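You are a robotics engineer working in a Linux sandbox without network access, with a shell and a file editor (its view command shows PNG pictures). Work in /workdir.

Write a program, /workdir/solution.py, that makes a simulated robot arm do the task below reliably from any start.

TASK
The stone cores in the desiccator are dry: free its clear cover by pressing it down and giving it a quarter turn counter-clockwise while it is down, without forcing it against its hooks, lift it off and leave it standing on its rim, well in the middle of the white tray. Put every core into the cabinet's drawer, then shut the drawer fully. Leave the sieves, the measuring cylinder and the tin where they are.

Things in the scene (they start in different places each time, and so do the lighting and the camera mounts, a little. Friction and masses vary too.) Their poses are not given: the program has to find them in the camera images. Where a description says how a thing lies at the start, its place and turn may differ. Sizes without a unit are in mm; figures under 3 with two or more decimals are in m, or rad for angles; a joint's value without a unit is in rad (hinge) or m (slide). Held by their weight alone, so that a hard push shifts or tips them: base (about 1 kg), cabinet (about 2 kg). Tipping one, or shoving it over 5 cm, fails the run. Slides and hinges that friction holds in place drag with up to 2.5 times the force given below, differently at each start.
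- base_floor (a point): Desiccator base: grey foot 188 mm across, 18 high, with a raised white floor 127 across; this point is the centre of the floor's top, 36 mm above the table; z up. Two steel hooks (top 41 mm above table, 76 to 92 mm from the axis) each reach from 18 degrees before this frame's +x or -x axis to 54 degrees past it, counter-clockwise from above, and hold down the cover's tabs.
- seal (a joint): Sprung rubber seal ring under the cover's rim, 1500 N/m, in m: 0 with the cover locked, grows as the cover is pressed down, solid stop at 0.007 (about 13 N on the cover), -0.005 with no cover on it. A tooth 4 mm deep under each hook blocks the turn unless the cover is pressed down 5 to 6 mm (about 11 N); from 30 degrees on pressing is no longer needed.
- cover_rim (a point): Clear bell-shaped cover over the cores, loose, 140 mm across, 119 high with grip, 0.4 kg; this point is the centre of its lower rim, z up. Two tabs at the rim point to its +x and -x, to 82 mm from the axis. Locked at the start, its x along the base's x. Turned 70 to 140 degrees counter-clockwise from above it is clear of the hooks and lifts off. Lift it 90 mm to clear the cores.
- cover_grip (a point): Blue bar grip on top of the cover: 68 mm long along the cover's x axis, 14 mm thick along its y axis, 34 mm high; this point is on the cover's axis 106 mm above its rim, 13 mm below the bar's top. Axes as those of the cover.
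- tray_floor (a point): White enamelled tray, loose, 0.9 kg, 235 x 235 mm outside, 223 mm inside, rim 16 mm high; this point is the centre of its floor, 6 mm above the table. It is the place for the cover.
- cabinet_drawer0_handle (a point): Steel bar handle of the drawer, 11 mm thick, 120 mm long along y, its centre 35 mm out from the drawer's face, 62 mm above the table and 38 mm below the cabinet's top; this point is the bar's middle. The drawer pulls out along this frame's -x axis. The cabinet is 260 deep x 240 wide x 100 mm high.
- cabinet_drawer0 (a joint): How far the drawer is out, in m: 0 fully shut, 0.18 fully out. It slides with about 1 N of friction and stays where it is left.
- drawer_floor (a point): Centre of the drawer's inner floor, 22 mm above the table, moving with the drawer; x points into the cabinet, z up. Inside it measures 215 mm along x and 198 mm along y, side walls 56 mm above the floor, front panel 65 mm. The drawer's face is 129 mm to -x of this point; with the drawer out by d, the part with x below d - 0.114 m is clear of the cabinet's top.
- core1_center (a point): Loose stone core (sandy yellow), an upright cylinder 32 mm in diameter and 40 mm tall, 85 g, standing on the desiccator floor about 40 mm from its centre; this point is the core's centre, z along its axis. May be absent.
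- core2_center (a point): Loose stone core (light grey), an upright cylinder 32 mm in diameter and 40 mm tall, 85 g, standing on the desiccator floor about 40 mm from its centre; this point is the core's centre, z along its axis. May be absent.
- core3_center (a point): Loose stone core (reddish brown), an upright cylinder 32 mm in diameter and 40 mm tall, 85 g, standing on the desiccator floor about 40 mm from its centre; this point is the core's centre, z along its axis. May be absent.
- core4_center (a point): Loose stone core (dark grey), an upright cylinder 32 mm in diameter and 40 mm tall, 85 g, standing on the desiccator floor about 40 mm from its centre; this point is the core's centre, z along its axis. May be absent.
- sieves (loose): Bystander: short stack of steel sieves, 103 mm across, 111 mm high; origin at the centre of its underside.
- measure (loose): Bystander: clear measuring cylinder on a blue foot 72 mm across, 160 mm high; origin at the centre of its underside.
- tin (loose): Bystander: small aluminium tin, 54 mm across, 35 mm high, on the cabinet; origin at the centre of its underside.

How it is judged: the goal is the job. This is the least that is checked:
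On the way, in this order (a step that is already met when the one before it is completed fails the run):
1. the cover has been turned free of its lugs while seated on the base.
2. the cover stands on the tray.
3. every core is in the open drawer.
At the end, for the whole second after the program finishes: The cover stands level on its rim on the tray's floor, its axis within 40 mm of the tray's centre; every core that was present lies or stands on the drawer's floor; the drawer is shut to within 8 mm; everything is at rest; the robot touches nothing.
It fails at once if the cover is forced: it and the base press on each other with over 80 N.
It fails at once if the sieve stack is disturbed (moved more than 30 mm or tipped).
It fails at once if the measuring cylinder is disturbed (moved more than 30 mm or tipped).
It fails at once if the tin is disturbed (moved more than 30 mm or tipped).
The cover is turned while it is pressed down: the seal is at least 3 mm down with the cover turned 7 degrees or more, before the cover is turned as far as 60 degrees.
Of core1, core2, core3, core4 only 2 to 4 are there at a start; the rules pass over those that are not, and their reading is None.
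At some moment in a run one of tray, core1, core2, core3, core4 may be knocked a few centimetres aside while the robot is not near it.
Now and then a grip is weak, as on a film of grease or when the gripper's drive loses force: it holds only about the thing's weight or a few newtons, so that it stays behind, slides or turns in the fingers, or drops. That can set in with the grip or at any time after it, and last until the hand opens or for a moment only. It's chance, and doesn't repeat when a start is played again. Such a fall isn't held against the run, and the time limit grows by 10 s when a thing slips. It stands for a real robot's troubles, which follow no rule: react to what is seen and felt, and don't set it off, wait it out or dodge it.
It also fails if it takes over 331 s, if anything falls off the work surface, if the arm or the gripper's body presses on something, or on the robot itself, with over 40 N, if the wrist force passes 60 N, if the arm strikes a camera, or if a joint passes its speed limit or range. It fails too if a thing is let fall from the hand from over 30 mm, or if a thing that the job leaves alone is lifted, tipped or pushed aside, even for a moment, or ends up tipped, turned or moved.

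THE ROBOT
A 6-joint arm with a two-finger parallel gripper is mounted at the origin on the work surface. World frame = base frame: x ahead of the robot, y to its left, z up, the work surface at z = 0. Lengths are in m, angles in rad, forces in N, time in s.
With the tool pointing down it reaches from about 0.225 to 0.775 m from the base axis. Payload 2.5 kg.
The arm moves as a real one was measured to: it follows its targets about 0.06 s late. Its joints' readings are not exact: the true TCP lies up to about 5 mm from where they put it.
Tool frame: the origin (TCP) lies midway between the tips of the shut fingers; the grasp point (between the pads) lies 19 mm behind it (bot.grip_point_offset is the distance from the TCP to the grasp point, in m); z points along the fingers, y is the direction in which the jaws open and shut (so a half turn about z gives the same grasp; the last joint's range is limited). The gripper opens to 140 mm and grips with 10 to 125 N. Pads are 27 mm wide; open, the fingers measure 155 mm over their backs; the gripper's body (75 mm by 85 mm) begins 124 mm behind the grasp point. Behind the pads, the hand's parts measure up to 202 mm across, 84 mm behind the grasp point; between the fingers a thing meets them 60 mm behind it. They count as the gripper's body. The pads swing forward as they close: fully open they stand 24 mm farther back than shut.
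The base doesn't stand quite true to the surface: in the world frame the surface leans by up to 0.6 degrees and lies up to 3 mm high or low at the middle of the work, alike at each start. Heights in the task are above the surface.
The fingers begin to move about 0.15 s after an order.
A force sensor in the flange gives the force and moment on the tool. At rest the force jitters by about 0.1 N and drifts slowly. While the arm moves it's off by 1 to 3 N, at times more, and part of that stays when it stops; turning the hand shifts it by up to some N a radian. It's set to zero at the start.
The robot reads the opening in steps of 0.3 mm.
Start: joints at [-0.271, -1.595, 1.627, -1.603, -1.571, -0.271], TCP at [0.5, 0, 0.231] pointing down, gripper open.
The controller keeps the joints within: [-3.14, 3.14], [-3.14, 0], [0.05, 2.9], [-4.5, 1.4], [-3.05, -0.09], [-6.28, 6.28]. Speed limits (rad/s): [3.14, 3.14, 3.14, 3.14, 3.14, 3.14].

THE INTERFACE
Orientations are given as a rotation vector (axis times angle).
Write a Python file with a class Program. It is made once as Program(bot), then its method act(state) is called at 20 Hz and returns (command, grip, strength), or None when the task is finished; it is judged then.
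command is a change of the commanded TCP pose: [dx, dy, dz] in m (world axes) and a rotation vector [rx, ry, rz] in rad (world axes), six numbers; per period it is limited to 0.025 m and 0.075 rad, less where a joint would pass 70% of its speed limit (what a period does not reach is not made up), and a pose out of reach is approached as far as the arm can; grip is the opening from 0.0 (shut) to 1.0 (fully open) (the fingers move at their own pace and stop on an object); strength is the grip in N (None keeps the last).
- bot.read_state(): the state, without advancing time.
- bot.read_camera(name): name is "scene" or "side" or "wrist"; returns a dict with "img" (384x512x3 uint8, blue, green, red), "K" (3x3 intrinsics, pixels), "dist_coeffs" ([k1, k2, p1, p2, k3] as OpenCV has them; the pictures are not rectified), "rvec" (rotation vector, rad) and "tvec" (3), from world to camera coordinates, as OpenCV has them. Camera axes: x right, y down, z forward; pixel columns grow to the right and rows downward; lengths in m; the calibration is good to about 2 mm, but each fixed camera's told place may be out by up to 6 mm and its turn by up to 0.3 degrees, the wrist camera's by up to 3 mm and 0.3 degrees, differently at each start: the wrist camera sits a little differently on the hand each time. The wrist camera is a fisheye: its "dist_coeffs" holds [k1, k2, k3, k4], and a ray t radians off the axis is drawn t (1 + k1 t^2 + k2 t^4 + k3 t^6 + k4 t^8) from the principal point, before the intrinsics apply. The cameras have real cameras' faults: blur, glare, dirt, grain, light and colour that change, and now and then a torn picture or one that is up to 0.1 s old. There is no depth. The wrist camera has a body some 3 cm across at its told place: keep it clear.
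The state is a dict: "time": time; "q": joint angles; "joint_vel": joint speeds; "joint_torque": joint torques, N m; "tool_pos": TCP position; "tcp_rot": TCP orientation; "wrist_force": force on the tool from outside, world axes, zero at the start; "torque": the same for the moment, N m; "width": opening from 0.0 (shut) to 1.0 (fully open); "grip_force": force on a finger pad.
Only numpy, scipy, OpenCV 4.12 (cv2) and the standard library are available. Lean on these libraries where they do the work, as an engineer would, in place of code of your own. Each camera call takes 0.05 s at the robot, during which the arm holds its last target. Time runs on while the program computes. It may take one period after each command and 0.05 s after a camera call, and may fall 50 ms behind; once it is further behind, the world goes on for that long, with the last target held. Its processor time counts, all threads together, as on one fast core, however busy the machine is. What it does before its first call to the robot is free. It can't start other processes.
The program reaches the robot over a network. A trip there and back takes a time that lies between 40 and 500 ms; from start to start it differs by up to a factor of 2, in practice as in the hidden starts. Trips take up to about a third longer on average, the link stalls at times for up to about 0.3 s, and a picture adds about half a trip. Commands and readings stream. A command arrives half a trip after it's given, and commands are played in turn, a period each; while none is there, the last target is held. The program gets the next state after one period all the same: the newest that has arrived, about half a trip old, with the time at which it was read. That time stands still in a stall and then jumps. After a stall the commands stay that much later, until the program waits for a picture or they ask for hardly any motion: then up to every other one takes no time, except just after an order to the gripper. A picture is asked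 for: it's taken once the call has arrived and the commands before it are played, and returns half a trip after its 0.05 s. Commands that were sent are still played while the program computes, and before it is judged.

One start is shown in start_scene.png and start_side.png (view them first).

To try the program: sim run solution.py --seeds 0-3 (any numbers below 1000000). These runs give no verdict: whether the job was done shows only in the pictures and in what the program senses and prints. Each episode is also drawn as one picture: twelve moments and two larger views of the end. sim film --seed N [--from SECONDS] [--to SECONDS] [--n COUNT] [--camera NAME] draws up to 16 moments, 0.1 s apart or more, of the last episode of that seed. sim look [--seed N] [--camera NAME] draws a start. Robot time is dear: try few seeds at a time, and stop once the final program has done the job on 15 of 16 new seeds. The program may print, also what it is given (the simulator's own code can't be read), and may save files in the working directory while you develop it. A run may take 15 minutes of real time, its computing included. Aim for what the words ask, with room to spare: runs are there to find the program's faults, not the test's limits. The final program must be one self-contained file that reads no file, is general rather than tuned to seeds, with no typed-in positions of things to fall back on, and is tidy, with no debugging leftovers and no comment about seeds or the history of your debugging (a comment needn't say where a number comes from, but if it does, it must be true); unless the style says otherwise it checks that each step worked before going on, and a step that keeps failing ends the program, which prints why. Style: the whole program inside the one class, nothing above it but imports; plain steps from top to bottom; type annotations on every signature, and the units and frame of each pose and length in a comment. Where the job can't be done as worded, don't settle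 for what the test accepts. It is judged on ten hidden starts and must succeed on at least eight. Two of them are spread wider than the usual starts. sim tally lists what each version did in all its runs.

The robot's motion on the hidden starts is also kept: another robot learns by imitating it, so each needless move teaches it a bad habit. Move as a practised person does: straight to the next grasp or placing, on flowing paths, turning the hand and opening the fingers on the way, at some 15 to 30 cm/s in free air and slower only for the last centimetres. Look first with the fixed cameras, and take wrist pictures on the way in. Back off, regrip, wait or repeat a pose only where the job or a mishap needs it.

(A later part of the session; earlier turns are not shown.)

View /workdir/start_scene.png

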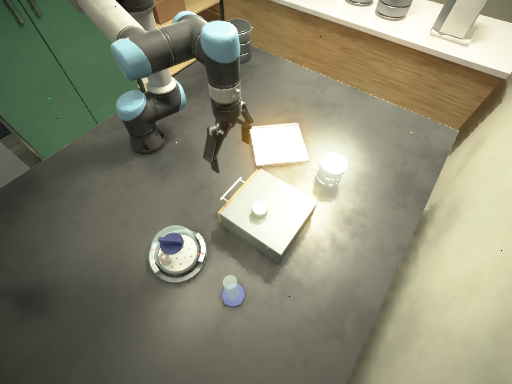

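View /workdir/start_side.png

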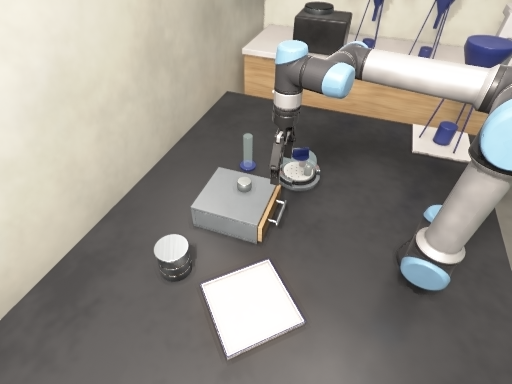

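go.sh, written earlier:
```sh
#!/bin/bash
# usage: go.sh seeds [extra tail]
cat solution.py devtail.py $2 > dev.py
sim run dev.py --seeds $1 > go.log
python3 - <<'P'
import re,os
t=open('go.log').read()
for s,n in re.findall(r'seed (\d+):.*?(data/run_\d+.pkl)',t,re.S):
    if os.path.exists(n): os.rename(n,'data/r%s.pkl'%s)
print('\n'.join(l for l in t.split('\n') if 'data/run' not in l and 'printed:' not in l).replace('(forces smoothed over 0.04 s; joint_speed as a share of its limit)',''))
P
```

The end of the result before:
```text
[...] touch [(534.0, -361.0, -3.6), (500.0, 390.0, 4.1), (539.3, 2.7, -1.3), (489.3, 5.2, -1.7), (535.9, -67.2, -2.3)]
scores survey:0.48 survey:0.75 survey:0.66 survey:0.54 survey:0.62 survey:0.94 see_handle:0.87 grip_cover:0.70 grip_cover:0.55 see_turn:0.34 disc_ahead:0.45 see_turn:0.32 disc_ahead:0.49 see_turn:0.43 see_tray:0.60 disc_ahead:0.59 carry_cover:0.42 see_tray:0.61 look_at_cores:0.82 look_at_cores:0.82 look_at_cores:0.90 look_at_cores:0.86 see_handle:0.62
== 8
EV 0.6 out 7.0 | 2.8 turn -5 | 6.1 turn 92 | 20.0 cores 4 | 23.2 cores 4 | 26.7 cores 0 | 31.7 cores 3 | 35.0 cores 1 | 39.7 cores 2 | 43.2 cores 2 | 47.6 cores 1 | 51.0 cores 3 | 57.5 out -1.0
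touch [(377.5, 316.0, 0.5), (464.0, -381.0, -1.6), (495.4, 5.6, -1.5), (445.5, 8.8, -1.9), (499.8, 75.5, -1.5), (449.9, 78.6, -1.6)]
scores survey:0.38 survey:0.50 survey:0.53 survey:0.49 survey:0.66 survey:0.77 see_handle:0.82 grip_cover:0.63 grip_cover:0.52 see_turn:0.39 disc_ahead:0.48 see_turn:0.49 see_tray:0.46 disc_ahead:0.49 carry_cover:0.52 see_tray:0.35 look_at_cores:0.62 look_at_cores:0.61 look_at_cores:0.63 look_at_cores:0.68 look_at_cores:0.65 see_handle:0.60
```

```bash
cd /workdir; python3 rep.py 7 t | grep -A14 -m1 look_at_cores; cp pics/z.png pics/z7.png;  python3 rep.py 8 t | grep -A14 -m1 look_at_cores; python3 rep.py 3 t | tail -n +28
```

View /workdir/pics/z.png

View /workdir/pics/z7.png

```text
scores survey:0.48 survey:0.75 survey:0.66 survey:0.54 survey:0.62 survey:0.94 see_handle:0.87 grip_cover:0.70 grip_cover:0.55 see_turn:0.34 disc_ahead:0.45 see_turn:0.32 disc_ahead:0.49 see_turn:0.43 see_tray:0.60 disc_ahead:0.59 carry_cover:0.42 see_tray:0.61 look_at_cores:0.82 look_at_cores:0.82 look_at_cores:0.90 look_at_cores:0.86 see_handle:0.62
 0.00  35 cover_to_tray/grip_cover/move                              [ 535. -355.  179.]   27 Fz -2.2..1.9 lat 1.2 w 55.9
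 2.57   2 cover_to_tray/grip_cover/look/hold                         [ 535. -355.  179.]   27 Fz 0.2..1.3 lat 0.6 w 55.9
 2.67  16 cover_to_tray/grip_cover/unlock/move                       [ 534. -361.  118.]   27 Fz -1.3..2.4 lat 0.5 w 55.9
 3.77  22 cover_to_tray/grip_cover/unlock/press                      [ 534.  -361.   102.4]   27 Fz -0.8..10.1 lat 5.4 w 55.9
 4.87  29 cover_to_tray/grip_cover/unlock                            [ 534.6 -361.4  108.8]  100 Fz 3.1..11.4 lat 6.5 w 12.1
 6.32   2 cover_to_tray/grip_cover/unlock/look/hold                  [ 534.6 -361.4  108.8]  100 Fz 5.3..5.4 lat 2.9 w 12.1
 6.42  15 cover_to_tray/grip_cover/unlock/move                       [ 534.6 -361.4  108.8]  121 Fz 4.6..5.9 lat 5.6 w 12.1
 7.46   2 cover_to_tray/grip_cover/unlock/look/hold                  [ 534.6 -361.4  108.8]  121 Fz 4.5..5.0 lat 4.8 w 12.1
 7.54  75 cover_to_tray/carry_cover/move                             [512. 396. 151.]   87 Fz -8.2..5.4 lat 5.8 w 12.1
11.37   2 cover_to_tray/carry_cover/look/hold                        [512. 396. 151.]   87 Fz -4.2..-3.4 lat 1.2 w 12.1
11.70  16 cover_to_tray/carry_cover/move                             [500.  390.   96.7]   87 Fz -5.4..-2.1 lat 0.8 w 12.1
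12.98   9 cover_to_tray/carry_cover/feel                             [500.  390.   95.1]   87 Fz -3.8..1.3 lat 1.3 w 12.1
13.43   2 cover_to_tray/carry_cover/hold                             [500.  390.   95.1]   87 Fz 4.1..7.9 lat 2.8 w 12.1
13.53   2 cover_to_tray/carry_cover/look/hold                        [500.  390.   95.1]   87 Fz 10.5..11.9 lat 4.3 w 12.1
scores survey:0.38 survey:0.50 survey:0.53 survey:0.49 survey:0.66 survey:0.77 see_handle:0.82 grip_cover:0.63 grip_cover:0.52 see_turn:0.39 disc_ahead:0.48 see_turn:0.49 see_tray:0.46 disc_ahead:0.49 carry_cover:0.52 see_tray:0.35 look_at_cores:0.62 look_at_cores:0.61 look_at_cores:0.63 look_at_cores:0.68 look_at_cores:0.65 see_handle:0.60
 0.00  34 cover_to_tray/grip_cover/move                              [376.5 316.5 179. ]   69 Fz -2.1..0.9 lat 1.1 w 55.9
 2.20   2 cover_to_tray/grip_cover/look/hold                         [376.5 316.5 179. ]   69 Fz 0.3..0.3 lat 0.6 w 55.9
 2.20  16 cover_to_tray/grip_cover/unlock/move                       [377.5 316.  118. ]   64 Fz -2.0..1.6 lat 0.6 w 55.9
 3.59  15 cover_to_tray/grip_cover/unlock/press                      [377.5 316.  106.5]   64 Fz -0.9..8.5 lat 3.2 w 55.9
 4.34  29 cover_to_tray/grip_cover/unlock                            [376.8 315.8 112.9]  136 Fz 4.1..13.0 lat 7.1 w 12.1
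 5.79   2 cover_to_tray/grip_cover/unlock/look/hold                  [376.8 315.8 112.9]  136 Fz 4.4..4.5 lat 2.1 w 12.1
 5.89  70 cover_to_tray/carry_cover/move                             [ 476. -378.  151.]   86 Fz -6.4..4.7 lat 2.8 w 12.1
 9.62   2 cover_to_tray/carry_cover/look/hold                        [ 476. -378.  151.]   86 Fz -4.7..-4.1 lat 0.4 w 12.1
 9.72  16 cover_to_tray/carry_cover/move                             [ 464.  -381.   100.9]   86 Fz -5.2..-1.8 lat 0.5 w 12.1
10.75  33 cover_to_tray/carry_cover/feel                             [ 464.  -381.    89.4]   86 Fz -5.0..1.5 lat 1.2 w 12.1
12.40   2 cover_to_tray/carry_cover/hold                             [ 464.  -381.    89.4]   86 Fz 4.6..8.3 lat 4.7 w 12.1
12.50   2 cover_to_tray/carry_cover/look/hold                        [ 464.  -381.    89.4]   86 Fz 14.7..18.1 lat 8.6 w 12.1
12.60  55 open_drawer/move                                           [496.6  40.6  49.8]   86 Fz -3.5..4.0 lat 3.5 w 35.9
15.64   4 open_drawer/close/hold                                     [496.6  40.6  49.8]   86 Fz -1.2..0.1 lat 0.1 w 35.9
22.67  27 cores_to_drawer/store_core/move                            [514.2 110.2  39.3]   -1 Fz -3.5..0.4 lat 1.0 w 30.7
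24.27  26 cores_to_drawer/store_core/feel                            [514.2 110.2  33.6]   -1 Fz -1.9..3.8 lat 1.3 w 30.7
25.57   3 cores_to_drawer/store_core/hold                            [514.2 110.2  33.6]   -1 Fz 6.3..12.9 lat 1.8 w 30.7
25.73  48 cores_to_drawer/look_at_cores/move                         [ 415.8 -339.   130. ]    4 Fz -3.6..2.0 lat 2.0 w 54.0
28.12   2 cores_to_drawer/look_at_cores/look/hold                    [ 415.8 -339.   130. ]    4 Fz -1.2..-1.1 lat 0.8 w 54.0
28.23  21 cores_to_drawer/move                                       [ 461.5 -336.    44.6]    4 Fz -2.1..0.7 lat 0.6 w 54.0
29.52   4 cores_to_drawer/close/hold                                 [ 461.5 -336.    44.6]    4 Fz -1.4..-0.5 lat 0.1 w 54.0
29.68   4 cores_to_drawer/close                                      [ 461.5 -336.    44.6]    4 Fz -0.7..-0.2 lat 0.1 w 40.0
29.91  38 cores_to_drawer/store_core/move                            [461.6 -13.7 135. ]   -1 Fz -3.8..5.4 lat 2.3 w 30.7
31.82   2 cores_to_drawer/store_core/look/hold                       [461.6 -13.7 135. ]   -1 Fz -2.6..-1.8 lat 0.7 w 30.7
31.92  27 cores_to_drawer/store_core/move                            [464.3 111.2  37.8]   -1 Fz -3.3..0.6 lat 1.0 w 30.7
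33.50  21 cores_to_drawer/store_core/feel                            [464.3 111.2  33.4]   -1 Fz -2.2..3.5 lat 2.0 w 30.7
34.56   3 cores_to_drawer/store_core/hold                            [464.3 111.2  33.4]   -1 Fz 5.4..10.6 lat 1.9 w 30.7
34.70  53 cores_to_drawer/look_at_cores/move                         [ 412.2 -410.8  130. ]  -11 Fz -3.1..3.9 lat 1.2 w 54.0
37.36   2 cores_to_drawer/look_at_cores/look/hold                    [ 412.2 -410.8  130. ]  -11 Fz -0.5..0.3 lat 0.6 w 54.0
37.45  20 cores_to_drawer/move                                       [ 453.5 -419.    44.6]   -1 Fz -1.2..1.1 lat 0.8 w 54.0
38.69   4 cores_to_drawer/close/hold                                 [ 453.5 -419.    44.6]   -1 Fz -2.2..-0.7 lat 0.1 w 54.0
38.90   4 cores_to_drawer/close                                      [ 453.5 -419.    44.6]   -1 Fz -1.0..-0.5 lat 0.2 w 40.0
39.10  44 cores_to_drawer/store_core/move                            [511.6 -14.8 135. ]   -1 Fz -4.1..0.9 lat 1.7 w 30.7
41.30   2 cores_to_drawer/store_core/look/hold                       [511.6 -14.8 135. ]   -1 Fz -1.4..-1.3 lat 0.6 w 30.7
41.39  22 cores_to_drawer/store_core/move                            [512.8  40.2  37.6]   -1 Fz -2.8..0.7 lat 0.9 w 30.7
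42.74  19 cores_to_drawer/store_core/feel                            [512.8  40.2  33.3]   -1 Fz -2.7..3.5 lat 2.4 w 30.7
43.69   3 cores_to_drawer/store_core/hold                            [512.8  40.2  33.3]   -1 Fz 5.3..11.7 lat 2.2 w 30.7
43.84  55 shut_drawer/move                                           [499.5  75.5  51.8]   -1 Fz -2.6..3.1 lat 5.5 w 54.0
46.59  10 shut_drawer/feel                                           [501.1  75.4  51.8]   -1 Fz -0.5..3.0 lat 6.1 w 54.0
47.09  15 shut_drawer/look_at_drawer/move                            [470.   76.1 130. ]   -1 Fz -3.9..6.9 lat 13.6 w 54.0
47.84   2 shut_drawer/look_at_drawer/look/hold                       [470.   76.1 130. ]   -1 Fz -0.5..0.8 lat 0.3 w 54.0
47.94  10 shut_drawer/look_at_drawer/move                            [455.   76.1 130. ]   -1 Fz -1.6..-0.7 lat 0.3 w 54.0
48.68   2 shut_drawer/look_at_drawer/look/hold                       [455.   76.1 130. ]   -1 Fz -1.0..-0.9 lat 0.2 w 54.0
48.79   9 shut_drawer/look_at_drawer/move                            [455.   76.1 130. ]   -1 Fz -0.9..-0.3 lat 0.2 w 54.0
49.48   2 shut_drawer/look_at_drawer/look/hold                       [455.   76.1 130. ]   -1 Fz -0.9..-0.6 lat 0.0 w 54.0
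49.59   9 shut_drawer/look_at_drawer/move                            [455.   76.1 130. ]   -1 Fz -0.9..-0.5 lat 0.1 w 54.0
50.29   2 shut_drawer/look_at_drawer/look/hold                       [455.   76.1 130. ]   -1 Fz -0.8..-0.6 lat 0.0 w 54.0
50.38   9 shut_drawer/look_at_drawer/move                            [455.   76.1 130. ]   -1 Fz -1.1..-0.6 lat 0.1 w 54.0
51.08   2 shut_drawer/look_at_drawer/look/hold                       [455.   76.1 130. ]   -1 Fz -0.9..-0.7 lat 0.1 w 54.0
51.18   1                                                            [455.   76.1 130. ]   -1 Fz -0.7..-0.7 lat 0.0 w 54.0
Exception ignored on flushing sys.stdout:
BrokenPipeError: [Errno 32] Broken pipe
```

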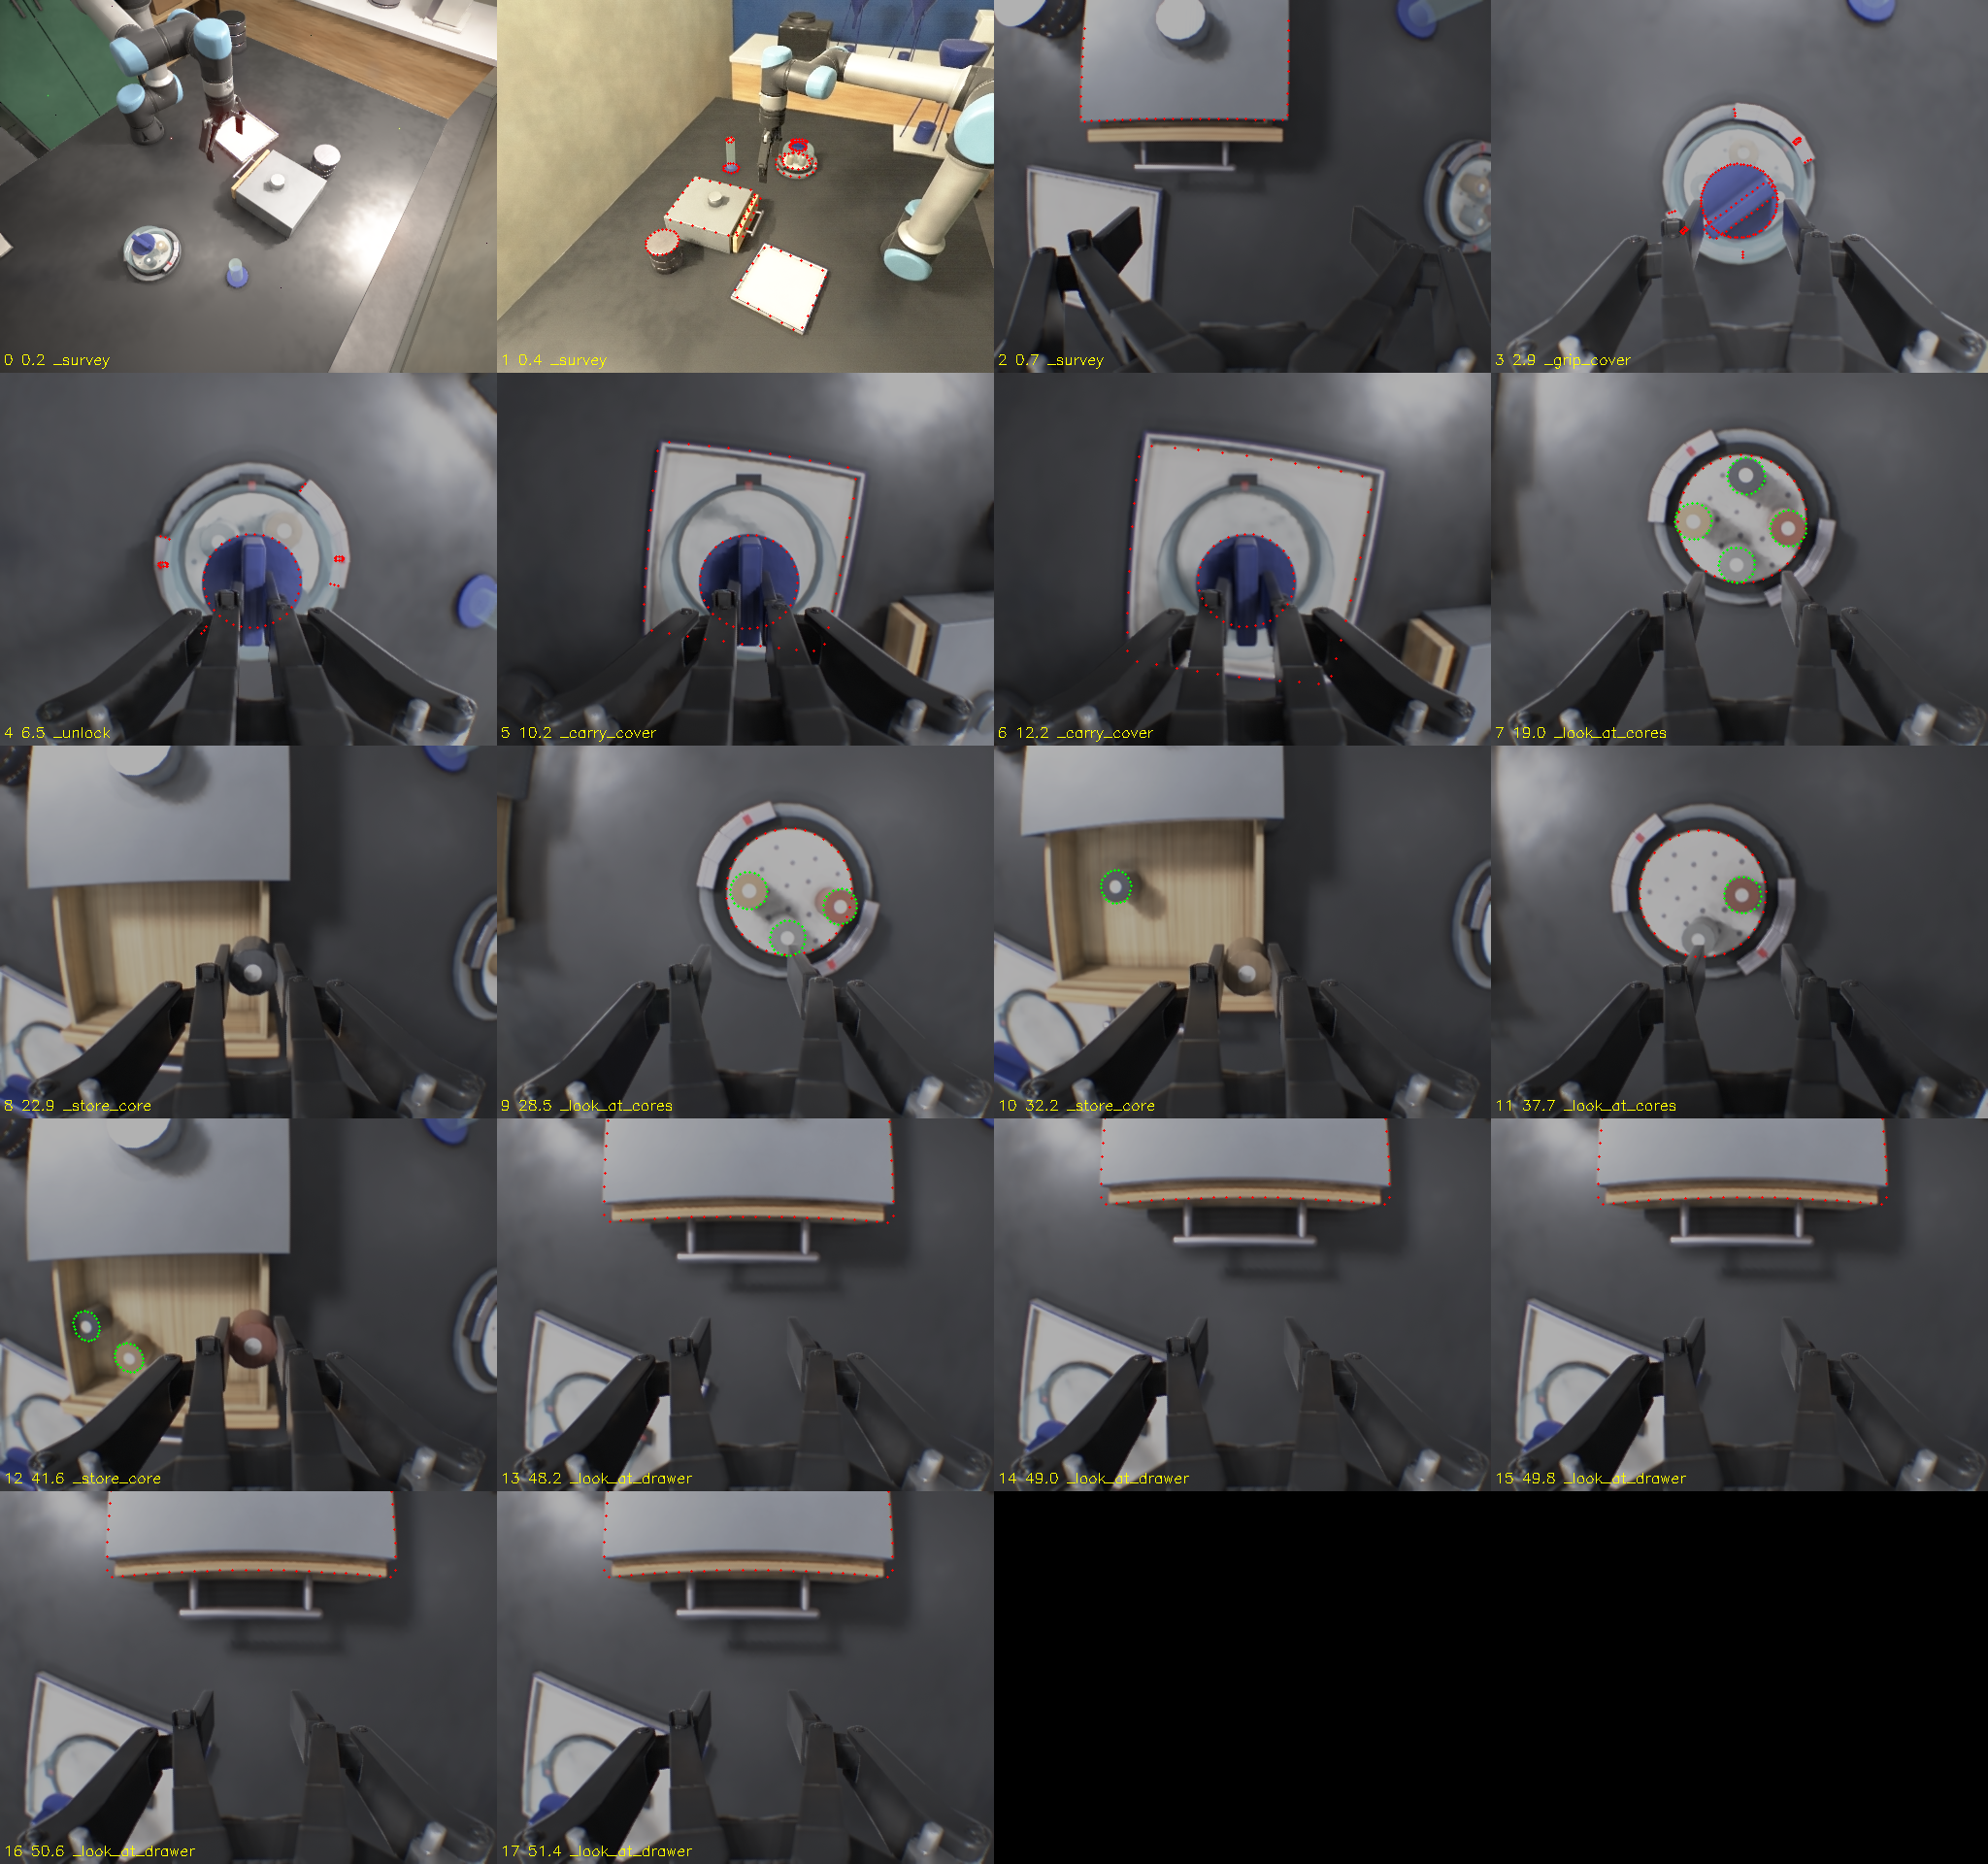

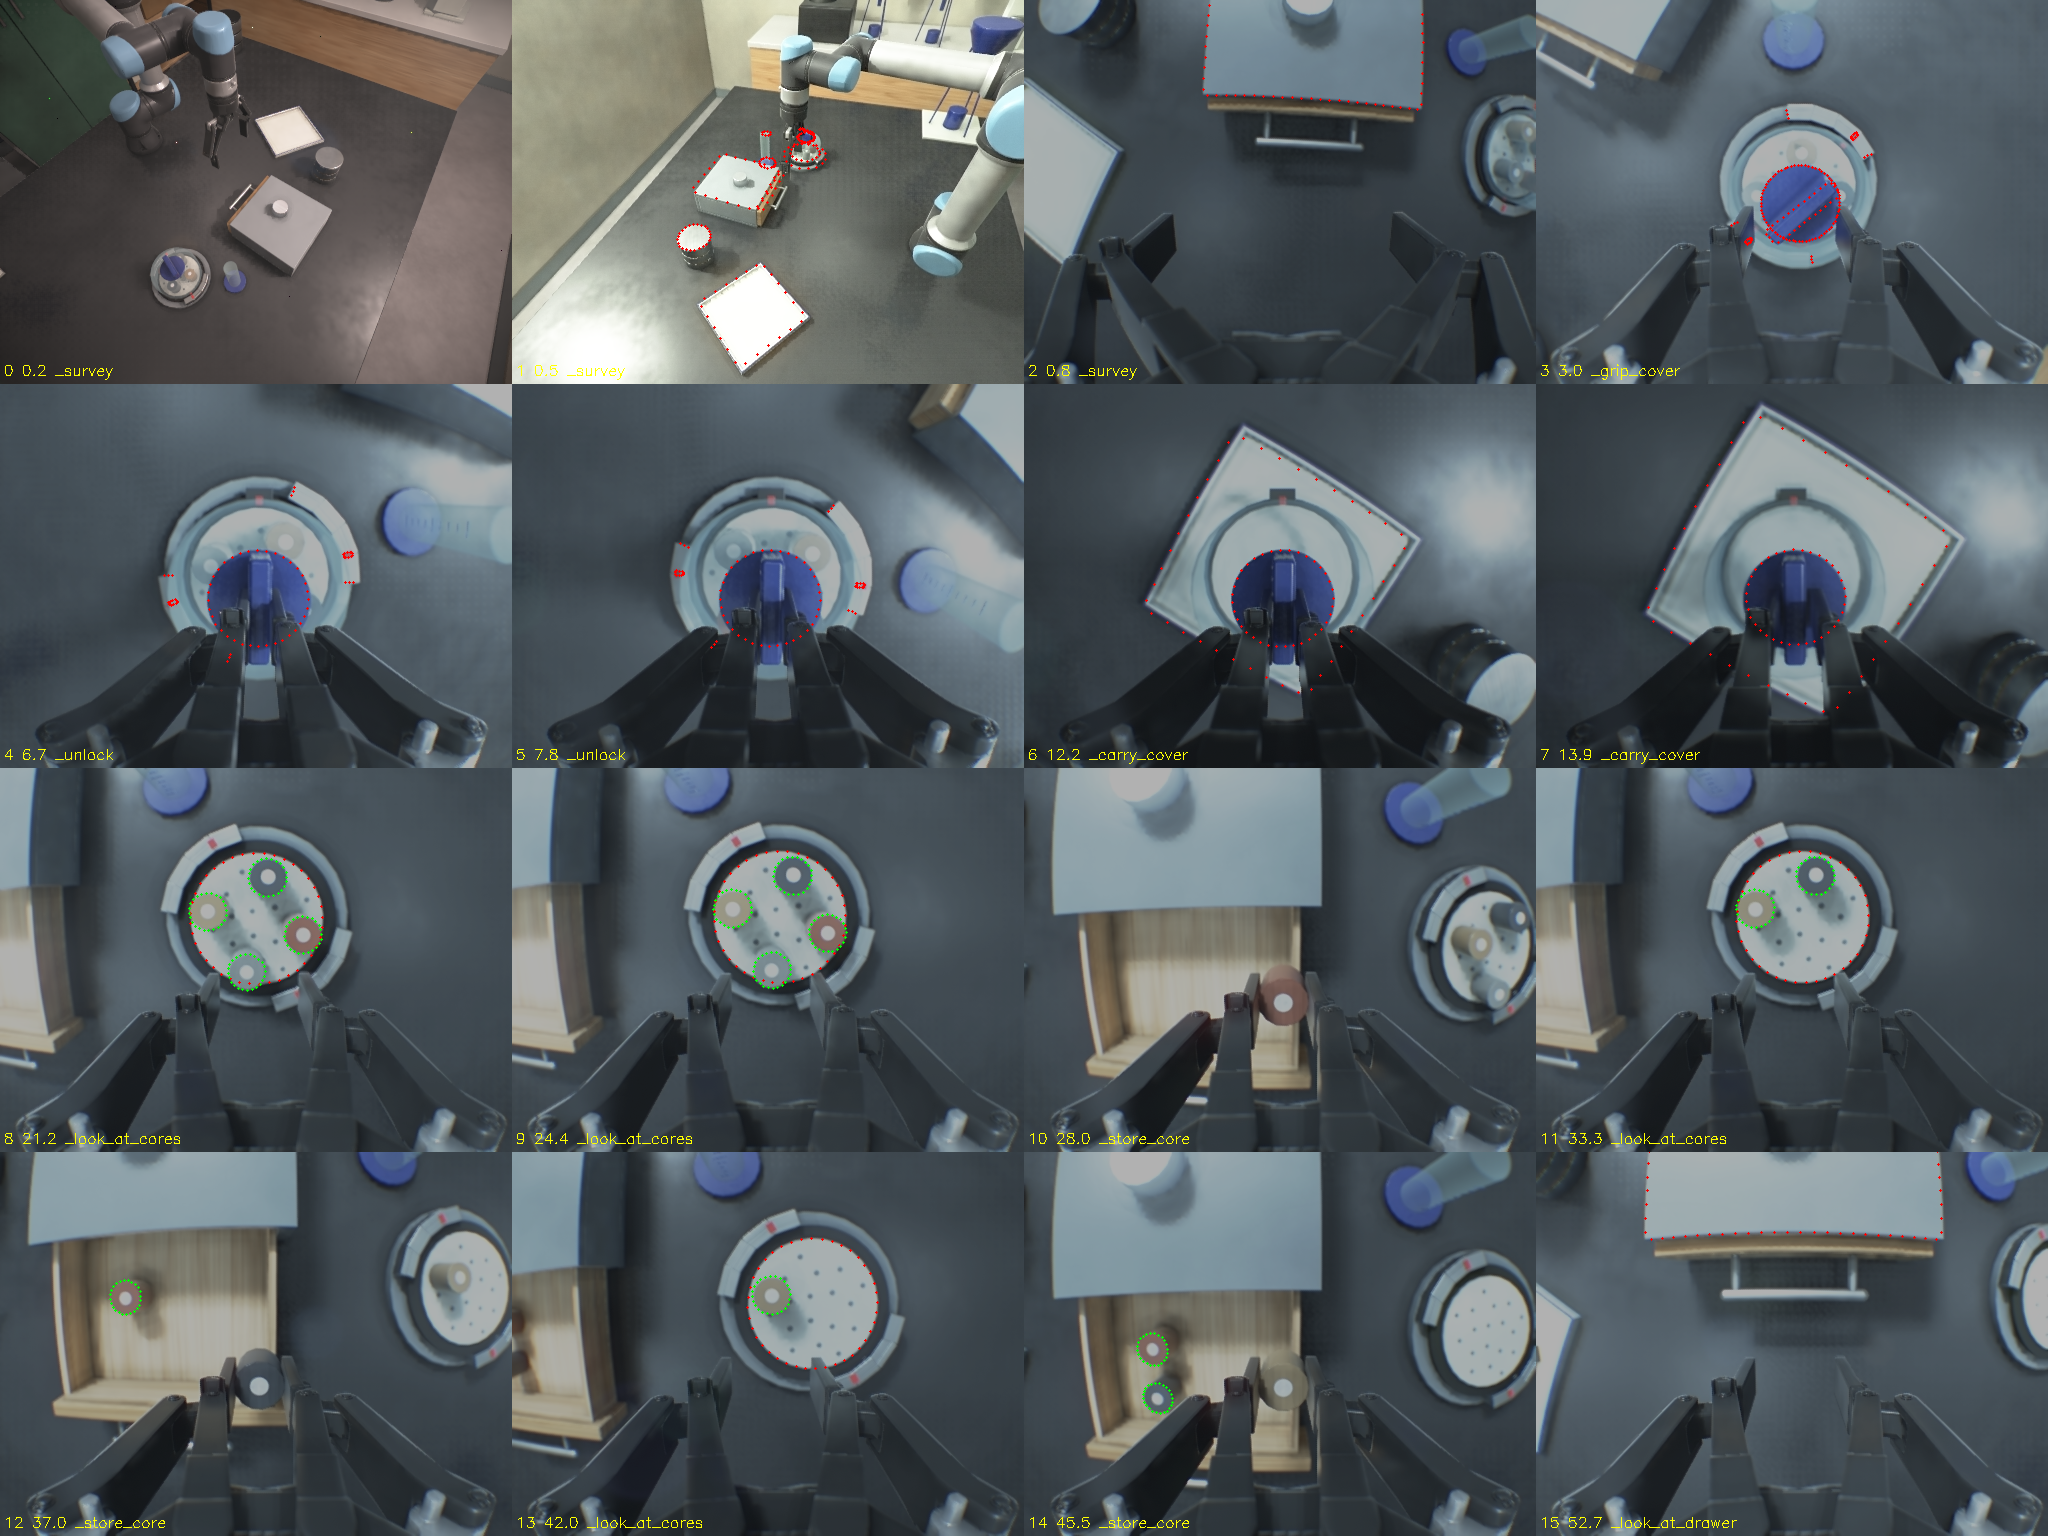

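```bash
cd /workdir; sim film --seed 7 --from 27 --to 34 --n 12 --camera scene; ls -t pics | head -12; python3 rep.py 7 x 22.3 23.6 | tail -n +4; python3 rep.py 3 x 29.4 30.5 | tail -n +4
```

```text
picture: /workdir/pics/part_1_7.png
part_1_7.png
z.png
z7.png
film_61_8.png
film_61_7.png
film_61_6.png
film_61_5.png
film_61_4.png
film_61_3.png
film_55_2.png
film_55_1.png
film_53_2.png
s_to_drawer/close/hold 22.35 [ 522.  -396.    44.4] -13 [ 521.9 -395.9   44.7] [ 0.3 -0.7  0.7] [-0.2  0.  -0.2] 54.0 0.0
s_to_drawer/close/hold 22.40 [ 522.  -396.    44.4] -13 [ 521.9 -395.9   44.3] [ 0.6 -0.9  0.5] [-0.2 -0.1 -0.1] 54.0 0.0
cores_to_drawer/close 22.45 [ 522.  -396.    44.4] -13 [ 521.9 -395.9   44.2] [ 0.6 -0.8  0.7] [-0.1 -0.2 -0.1] 54.0 0.0
cores_to_drawer/close 22.49 [ 522.  -396.    44.4] -13 [ 522.  -396.    44.3] [ 0.7 -1.   0.5] [-0.3 -0.  -0.1] 54.0 0.0
cores_to_drawer/close 22.55 [ 522.  -396.    44.4] -13 [ 522.  -396.    44.3] [ 0.4 -0.7  1. ] [-0.1 -0.1 -0.2] 54.0 0.0
cores_to_drawer/close 22.60 [ 522.  -396.    44.4] -13 [ 522.  -396.    44.3] [ 0.1 -0.8  0.7] [-0.2 -0.1 -0.1] 47.9 0.0
cores_to_drawer/close 22.65 [ 522.  -396.    44.4] -13 [ 522.  -396.    44.3] [ 0.2 -0.4  0.7] [-0.1 -0.1 -0.1] 35.9 0.0
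drawer/store_core/move 22.70 [ 522.  -396.    44.6] -13 [ 522.1 -396.    44.5] [ 1.  -0.   2.3] [ 1.  -0.3 -0.1] 30.7 19.8
drawer/store_core/move 22.74 [ 522.  -396.    45.8] -13 [ 522.1 -396.    44.5] [ 0.8 -0.2  1.8] [ 0.8 -0.4 -0.1] 30.7 19.6
drawer/store_core/move 22.79 [ 522.  -396.    48.8] -13 [ 522.1 -396.    44.5] [ 0.5 -0.   2. ] [ 0.7 -0.3 -0.1] 30.7 19.6
drawer/store_core/move 22.85 [ 522.  -396.    54.2] -13 [ 522.1 -396.1   44.5] [0.7 0.  1.7] [ 0.8 -0.4 -0.1] 30.7 19.6
drawer/store_core/move 22.90 [ 522.  -396.    62.3] -13 [ 522.1 -396.    44.5] [ 0.9 -0.4  1.3] [-0.6 -0.8 -0.2] 30.7 19.7
drawer/store_core/move 22.95 [ 522.  -395.8   72.7] -13 [ 522.  -395.9   44.5] [ 0.1 -0.4 -0.5] [-0.   0.1 -0.1] 31.5 7.0
drawer/store_core/move 23.00 [ 522.  -395.    84.5] -13 [ 521.9 -395.9   45.2] [-0.1 -0.7 -0.9] [-0.5 -0.1 -0. ] 31.5 4.7
drawer/store_core/move 23.05 [ 522.1 -392.8   96.5] -13 [ 521.8 -395.8   47.3] [-0.7 -0.8 -2. ] [-0.7  0.2 -0.1] 31.5 4.3
drawer/store_core/move 23.10 [ 522.3 -388.6  107.5] -13 [ 521.7 -395.7   51.5] [-0.2 -0.2 -2. ] [-0.7  0.1  0.1] 31.5 3.9
drawer/store_core/move 23.15 [ 522.6 -382.   116.8] -12 [ 521.7 -395.7   58.2] [-0.1  1.  -2. ] [-0.4  0.  -0.1] 31.5 3.2
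drawer/store_core/move 23.20 [ 522.9 -373.   124. ] -12 [ 521.8 -395.6   67.5] [ 1.2  0.6 -1. ] [-1.3  0.1 -0.1] 31.5 1.9
drawer/store_core/move 23.25 [ 523.4 -362.1  129.1] -12 [ 521.8 -395.1   78.7] [ 0.2 -0.7  0.8] [-1.  -0.  -0.1] 24.1 0.0
drawer/store_core/move 23.30 [ 523.8 -352.3  131.6] -11 [ 522.  -393.7   90.7] [-0.9 -2.1 -1.2] [-1.5  0.3 -0.1] 4.1 0.0
drawer/store_core/move 23.35 [ 524.1 -344.9  133.6] -11 [ 522.2 -390.6  102.3] [-0.1 -2.9 -0.1] [-2.1  0.2 -0.1] 0.0 0.0
drawer/store_core/move 23.40 [ 524.3 -340.   134.8] -11 [ 522.5 -385.2  112.5] [ 0.  -1.9 -0.3] [-2.2  0.2 -0. ] 0.0 0.0
drawer/store_core/move 23.45 [ 524.4 -337.5  135.5] -11 [ 522.9 -377.4  120.8] [ 0.2 -1.1 -1. ] [-1.9  0.4  0. ] 0.0 0.0
wer/look_at_cores/move 23.50 [ 524.1 -337.6  135.4] -11 [ 523.3 -367.5  126.8] [ 0.4 -1.1 -0.5] [-0.3  0.3 -0.1] 0.0 0.0
wer/look_at_cores/move 23.54 [ 523.  -337.9  135.2] -10 [ 523.7 -358.9  130.2] [-0.8  0.5  2.1] [ 0.9  0.2 -0.1] 0.0 0.0
wer/look_at_cores/move 23.58 [ 520.3 -338.6  134.8] -10 [ 524.  -351.2  132.4] [0.6 0.1 2.1] [ 1.3 -0.1  0. ] 0.0 0.0
cores_to_drawer/move 29.42 [ 461.5 -336.    44.6] 4 [ 461.4 -335.9   52. ] [ 0.9 -0.3  0.3] [-0.1  0.  -0.1] 54.0 0.0
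cores_to_drawer/move 29.47 [ 461.5 -336.    44.6] 4 [ 461.4 -335.9   48.5] [-0.2  0.1 -1.7] [-0.   0.2 -0. ] 54.0 0.0
s_to_drawer/close/hold 29.52 [ 461.5 -336.    44.6] 4 [ 461.4 -335.9   46.3] [ 0.  -1.  -1.4] [-0.1  0.1 -0. ] 54.0 0.0
s_to_drawer/close/hold 29.57 [ 461.5 -336.    44.6] 4 [ 461.4 -335.9   45.1] [ 0.5  0.2 -0.8] [-0.1  0.1 -0.1] 54.0 0.0
s_to_drawer/close/hold 29.61 [ 461.5 -336.    44.6] 4 [ 461.4 -335.9   44.6] [ 0.3  0.2 -0.8] [0.1 0.1 0.1] 54.0 0.0
s_to_drawer/close/hold 29.67 [ 461.5 -336.    44.6] 4 [ 461.4 -335.9   44.5] [ 0.7  0.  -0.5] [ 0.  -0.1  0. ] 54.0 0.0
cores_to_drawer/close 29.68 [ 461.5 -336.    44.6] 4 [ 461.5 -336.    44.5] [ 0.6  0.  -0.3] [-0.   0.  -0.1] 54.0 0.0
cores_to_drawer/close 29.77 [ 461.5 -336.    44.6] 4 [ 461.5 -336.    44.6] [ 0.5  0.1 -0.7] [ 0.1 -0.  -0. ] 54.0 0.0
cores_to_drawer/close 29.82 [ 461.5 -336.    44.6] 4 [ 461.5 -336.    44.6] [ 0.6  0.2 -0.2] [-0.   0.1 -0. ] 51.8 0.0
cores_to_drawer/close 29.87 [ 461.5 -336.    44.6] 4 [ 461.5 -336.    44.6] [ 0.4  0.1 -0.3] [ 0.2 -0.  -0.1] 40.0 0.0
drawer/store_core/move 29.91 [ 461.5 -336.    44.9] 4 [ 461.5 -336.    44.6] [0.8 0.8 5.4] [ 4.5  2.8 -0.1] 30.7 20.6
drawer/store_core/move 29.97 [ 461.5 -336.    46.1] 4 [ 461.5 -336.1   44.7] [ 0.4 -0.2  1.8] [-0.2  0.7  0.1] 30.7 19.5
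drawer/store_core/move 30.02 [ 461.5 -336.    49. ] 4 [ 461.6 -336.1   44.8] [ 0.3 -0.3  1.6] [-0.2  0.7 -0.1] 30.7 19.5
drawer/store_core/move 30.06 [ 461.5 -336.    54.4] 4 [ 461.6 -336.1   44.8] [0.1 0.1 1.4] [-0.2  0.8 -0. ] 30.7 19.5
drawer/store_core/move 30.11 [ 461.5 -336.    62.5] 4 [ 461.5 -336.1   44.8] [ 0.9 -0.4 -0.2] [-1.  -0.4  0. ] 30.7 19.5
drawer/store_core/move 30.17 [ 461.5 -335.8   73. ] 4 [ 461.4 -335.9   45.2] [ 0.5 -0.5 -1.1] [-0.1  0.2 -0. ] 30.7 19.6
drawer/store_core/move 30.22 [ 461.5 -334.9   84.7] 4 [ 461.3 -335.8   46.7] [-0.  -0.3 -2.4] [-0.1  0.1  0. ] 30.7 19.6
drawer/store_core/move 30.27 [ 461.5 -332.6   96.5] 4 [ 461.2 -335.7   50.1] [-0.8 -0.4 -3. ] [-0.1  0.1 -0.1] 30.7 19.6
drawer/store_core/move 30.32 [ 461.5 -328.2  107.3] 4 [ 461.2 -335.6   56. ] [-0.2 -2.4 -3.8] [-0.1  0.2 -0.1] 30.7 19.6
drawer/store_core/move 30.36 [ 461.5 -321.4  116.3] 4 [ 461.2 -335.6   62.9] [-0.  -1.9 -2. ] [-0.   0.3  0. ] 30.7 19.6
drawer/store_core/move 30.42 [ 461.5 -312.2  123.3] 3 [ 461.2 -335.3   75.1] [ 0.6 -3.3 -3.4] [-0.5  0.2 -0. ] 30.7 19.6
drawer/store_core/move 30.47 [ 461.5 -301.1  128.4] 3 [ 461.4 -334.2   86.8] [ 0.7 -3.4 -2.8] [-1.1  0.2 -0.1] 30.7 19.6
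```

View /workdir/pics/part_1_7.png

View /workdir/pics/film_61_7.png

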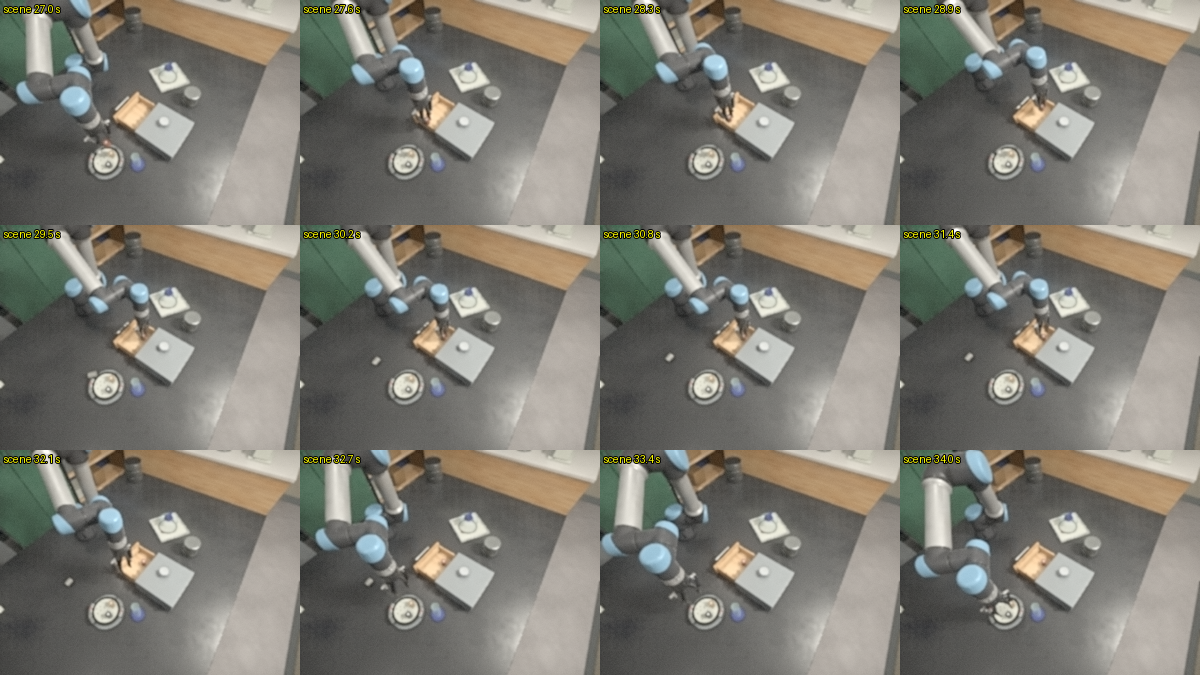

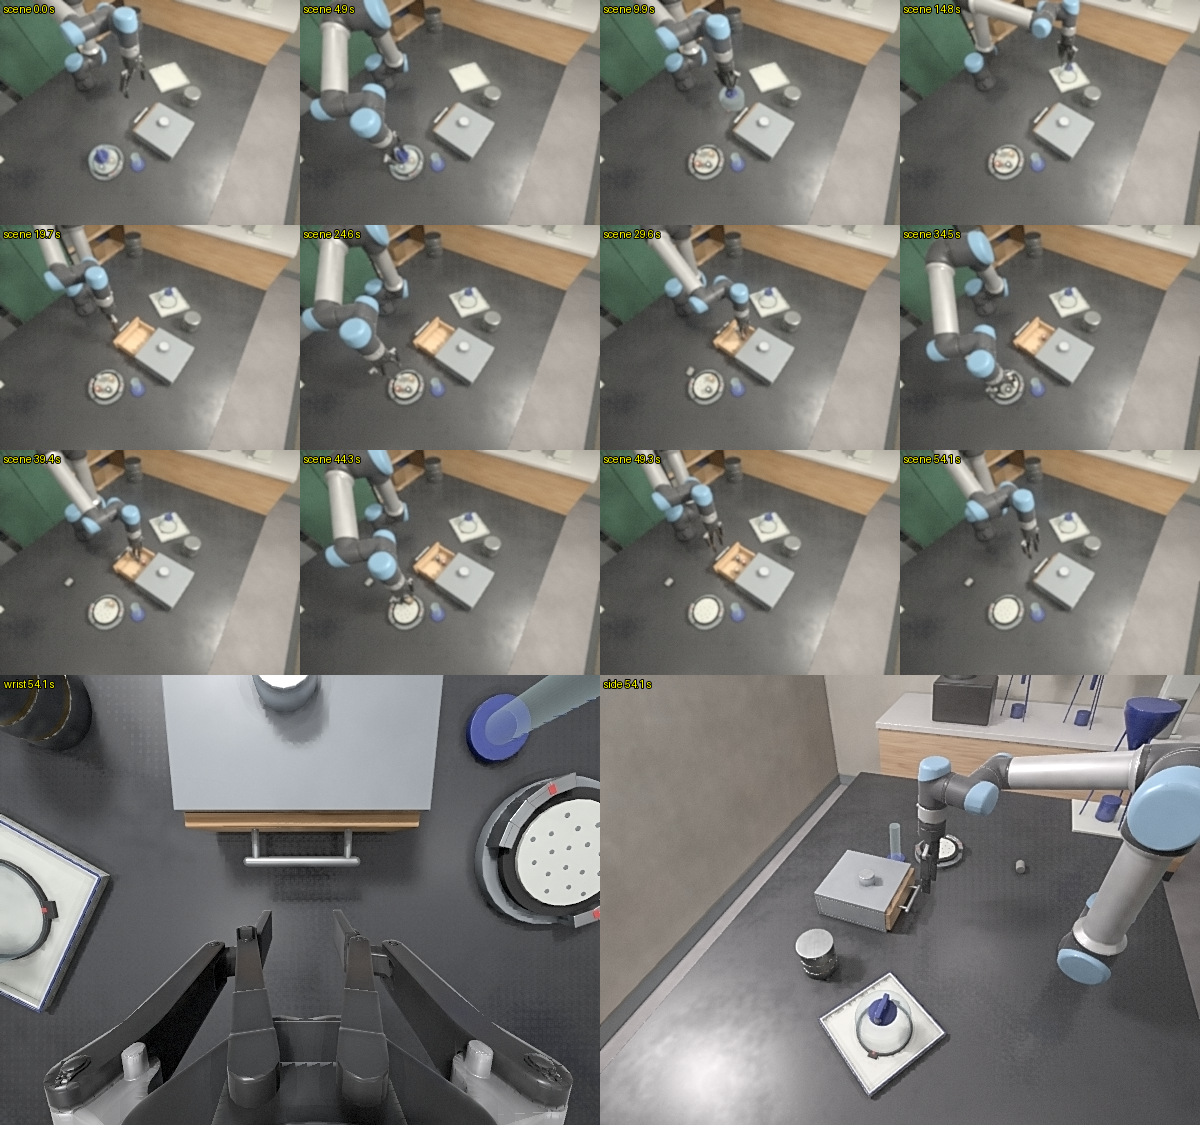

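```bash
cd /workdir; python3 rep.py 3 t | awk '{print}' | grep -E "Fz .*\.\.[12][0-9]\.|lat [12][0-9]"; cat > scatter.py <<'E'
_Q=Program
class Program(_Q):
    def _job(s):
        s._survey()
        yield from s._cover_to_tray()
        yield from s._open_drawer()
        rng=np.random.default_rng(int(abs(s.base[1])*1e4))
        cores=yield from s._look_at_cores([])
        sg=np.sign(s.base[1]); b=s.base.copy()
        spots=[b[:2]+[-.17,sg*.1], b[:2]+[-.15,-sg*.1], b[:2]+[0.04,sg*.17], b[:2]+[-.05,0.03]]
        if len(cores)<4 and rng.random()<.6: spots[len(cores)-1]=spots[3]
        used=[]
        for k in range(len(cores)):
            core,grasp=s._choose_core(cores); cores=[c for c in cores if c is not core]
            s.opening=.054
            yield from s._move([np.r_[s.pose[:2],.12,s.pose[3]],grasp+[0,0,.06,0],grasp]); yield from s._close(20)
            p=spots[k]; used.append(p)
            yield from s._move([s.pose+[0,0,.07,0],np.r_[p,.125,0]])
            s.opening=.054
            yield from s._move([np.r_[p+rng.normal(0,1,2)*.005+(p-b[:2])*.25,.125,0]],speed=.16)
        yield from s._move([s._in_cabinet(-.08,0)+[0,0,.13,0]]); yield from s._look(); s._picture('scene'); s._picture('side')
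        yield from s._move([np.r_[b[0]-.2,b[1],.27,0]]); yield from s._look(); s._picture('scene'); s._picture('side')
        for p in used:
            yield from s._move([np.r_[p-[.05,0],.13,0]]); yield from s._look()
E
mkdir -p keep; cp data/r?.pkl keep/; ./go.sh 11,14,21,27,3,6 scatter.py | grep -v drawn; mkdir -p sc; for s in 11 14 21 27 3 6; do mv data/r$s.pkl sc/; done
python3 - <<'E'
import pickle,cv2,numpy as np
for nm,ss in (('a',(11,14,21)),('b',(27,3,6))):
  rows=[]
  for s in ss:
    d=pickle.load(open('sc/r%d.pkl'%s,'rb')); P=[p for p in d['pics'] if p[1]=='_job']
    ims=[p[2]['img'] for p in P[1:4]+P[6:]]
    while len(ims)<8: ims.append(ims[0]*0)
    rows+= [np.hstack(ims[:4]),np.hstack(ims[4:8])]; print(s,d['ev'])
  cv2.imwrite('pics/z%s.png'%nm,np.vstack(rows))
E
```

View /workdir/pics/za.png

View /workdir/pics/zb.png

```text
 4.71  29 cover_to_tray/grip_cover/unlock                            [ 459.5 -381.9  109. ]  123 Fz 2.4..9.2 lat 11.4 w 12.1
11.69   2 cover_to_tray/carry_cover/hold                             [371.  258.   93.2]   89 Fz 13.5..20.9 lat 8.0 w 12.1
11.78   2 cover_to_tray/carry_cover/look/hold                        [371.  258.   93.2]   89 Fz 24.8..26.6 lat 10.2 w 12.1
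25.57   3 cores_to_drawer/store_core/hold                            [514.2 110.2  33.6]   -1 Fz 6.3..12.9 lat 1.8 w 30.7
34.56   3 cores_to_drawer/store_core/hold                            [464.3 111.2  33.4]   -1 Fz 5.4..10.6 lat 1.9 w 30.7
43.69   3 cores_to_drawer/store_core/hold                            [512.8  40.2  33.3]   -1 Fz 5.3..11.7 lat 2.2 w 30.7
47.09  15 shut_drawer/look_at_drawer/move                            [470.   76.1 130. ]   -1 Fz -3.9..6.9 lat 13.6 w 54.0
seed 11: ran (41.04 s, 0.07 s of it while the program computed)
  peaks : {'wrist_N': 18.48, 'joint_speed': 0.55}
seed 14: ran (26.25 s, 0.07 s of it while the program computed)
  peaks : {'wrist_N': 17.9, 'joint_speed': 0.46}
    Stopped: the drawer could not be opened
seed 21: ran (46.82 s, 0.07 s of it while the program computed)
  peaks : {'wrist_N': 20.23, 'joint_speed': 0.57}
seed 27: ran (52.74 s, 0.07 s of it while the program computed)
  peaks : {'wrist_N': 20.45, 'joint_speed': 0.55}
seed 3: ran (47.78 s, 0.07 s of it while the program computed)
  peaks : {'wrist_N': 28.01, 'joint_speed': 0.43}
seed 6: ran (39.79 s, 0.06 s of it while the program computed)
  peaks : {'wrist_N': 18.64, 'joint_speed': 0.5}
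6 run

11 [(0.9333, 'out 2.0'), (2.9417, 'turn 2'), (6.8667, 'turn 19'), (8.8833, 'turn 17'), (12.6083, 'turn 64'), (13.95, 'turn 96'), (28.375, 'cores 1')]
Traceback (most recent call last):
  File "<stdin>", line 7, in <module>
IndexError: list index out of range
```

```text
The path /workdir/pics/za.png does not exist. Please provide a valid path.
```

```text
The path /workdir/pics/zb.png does not exist. Please provide a valid path.
```

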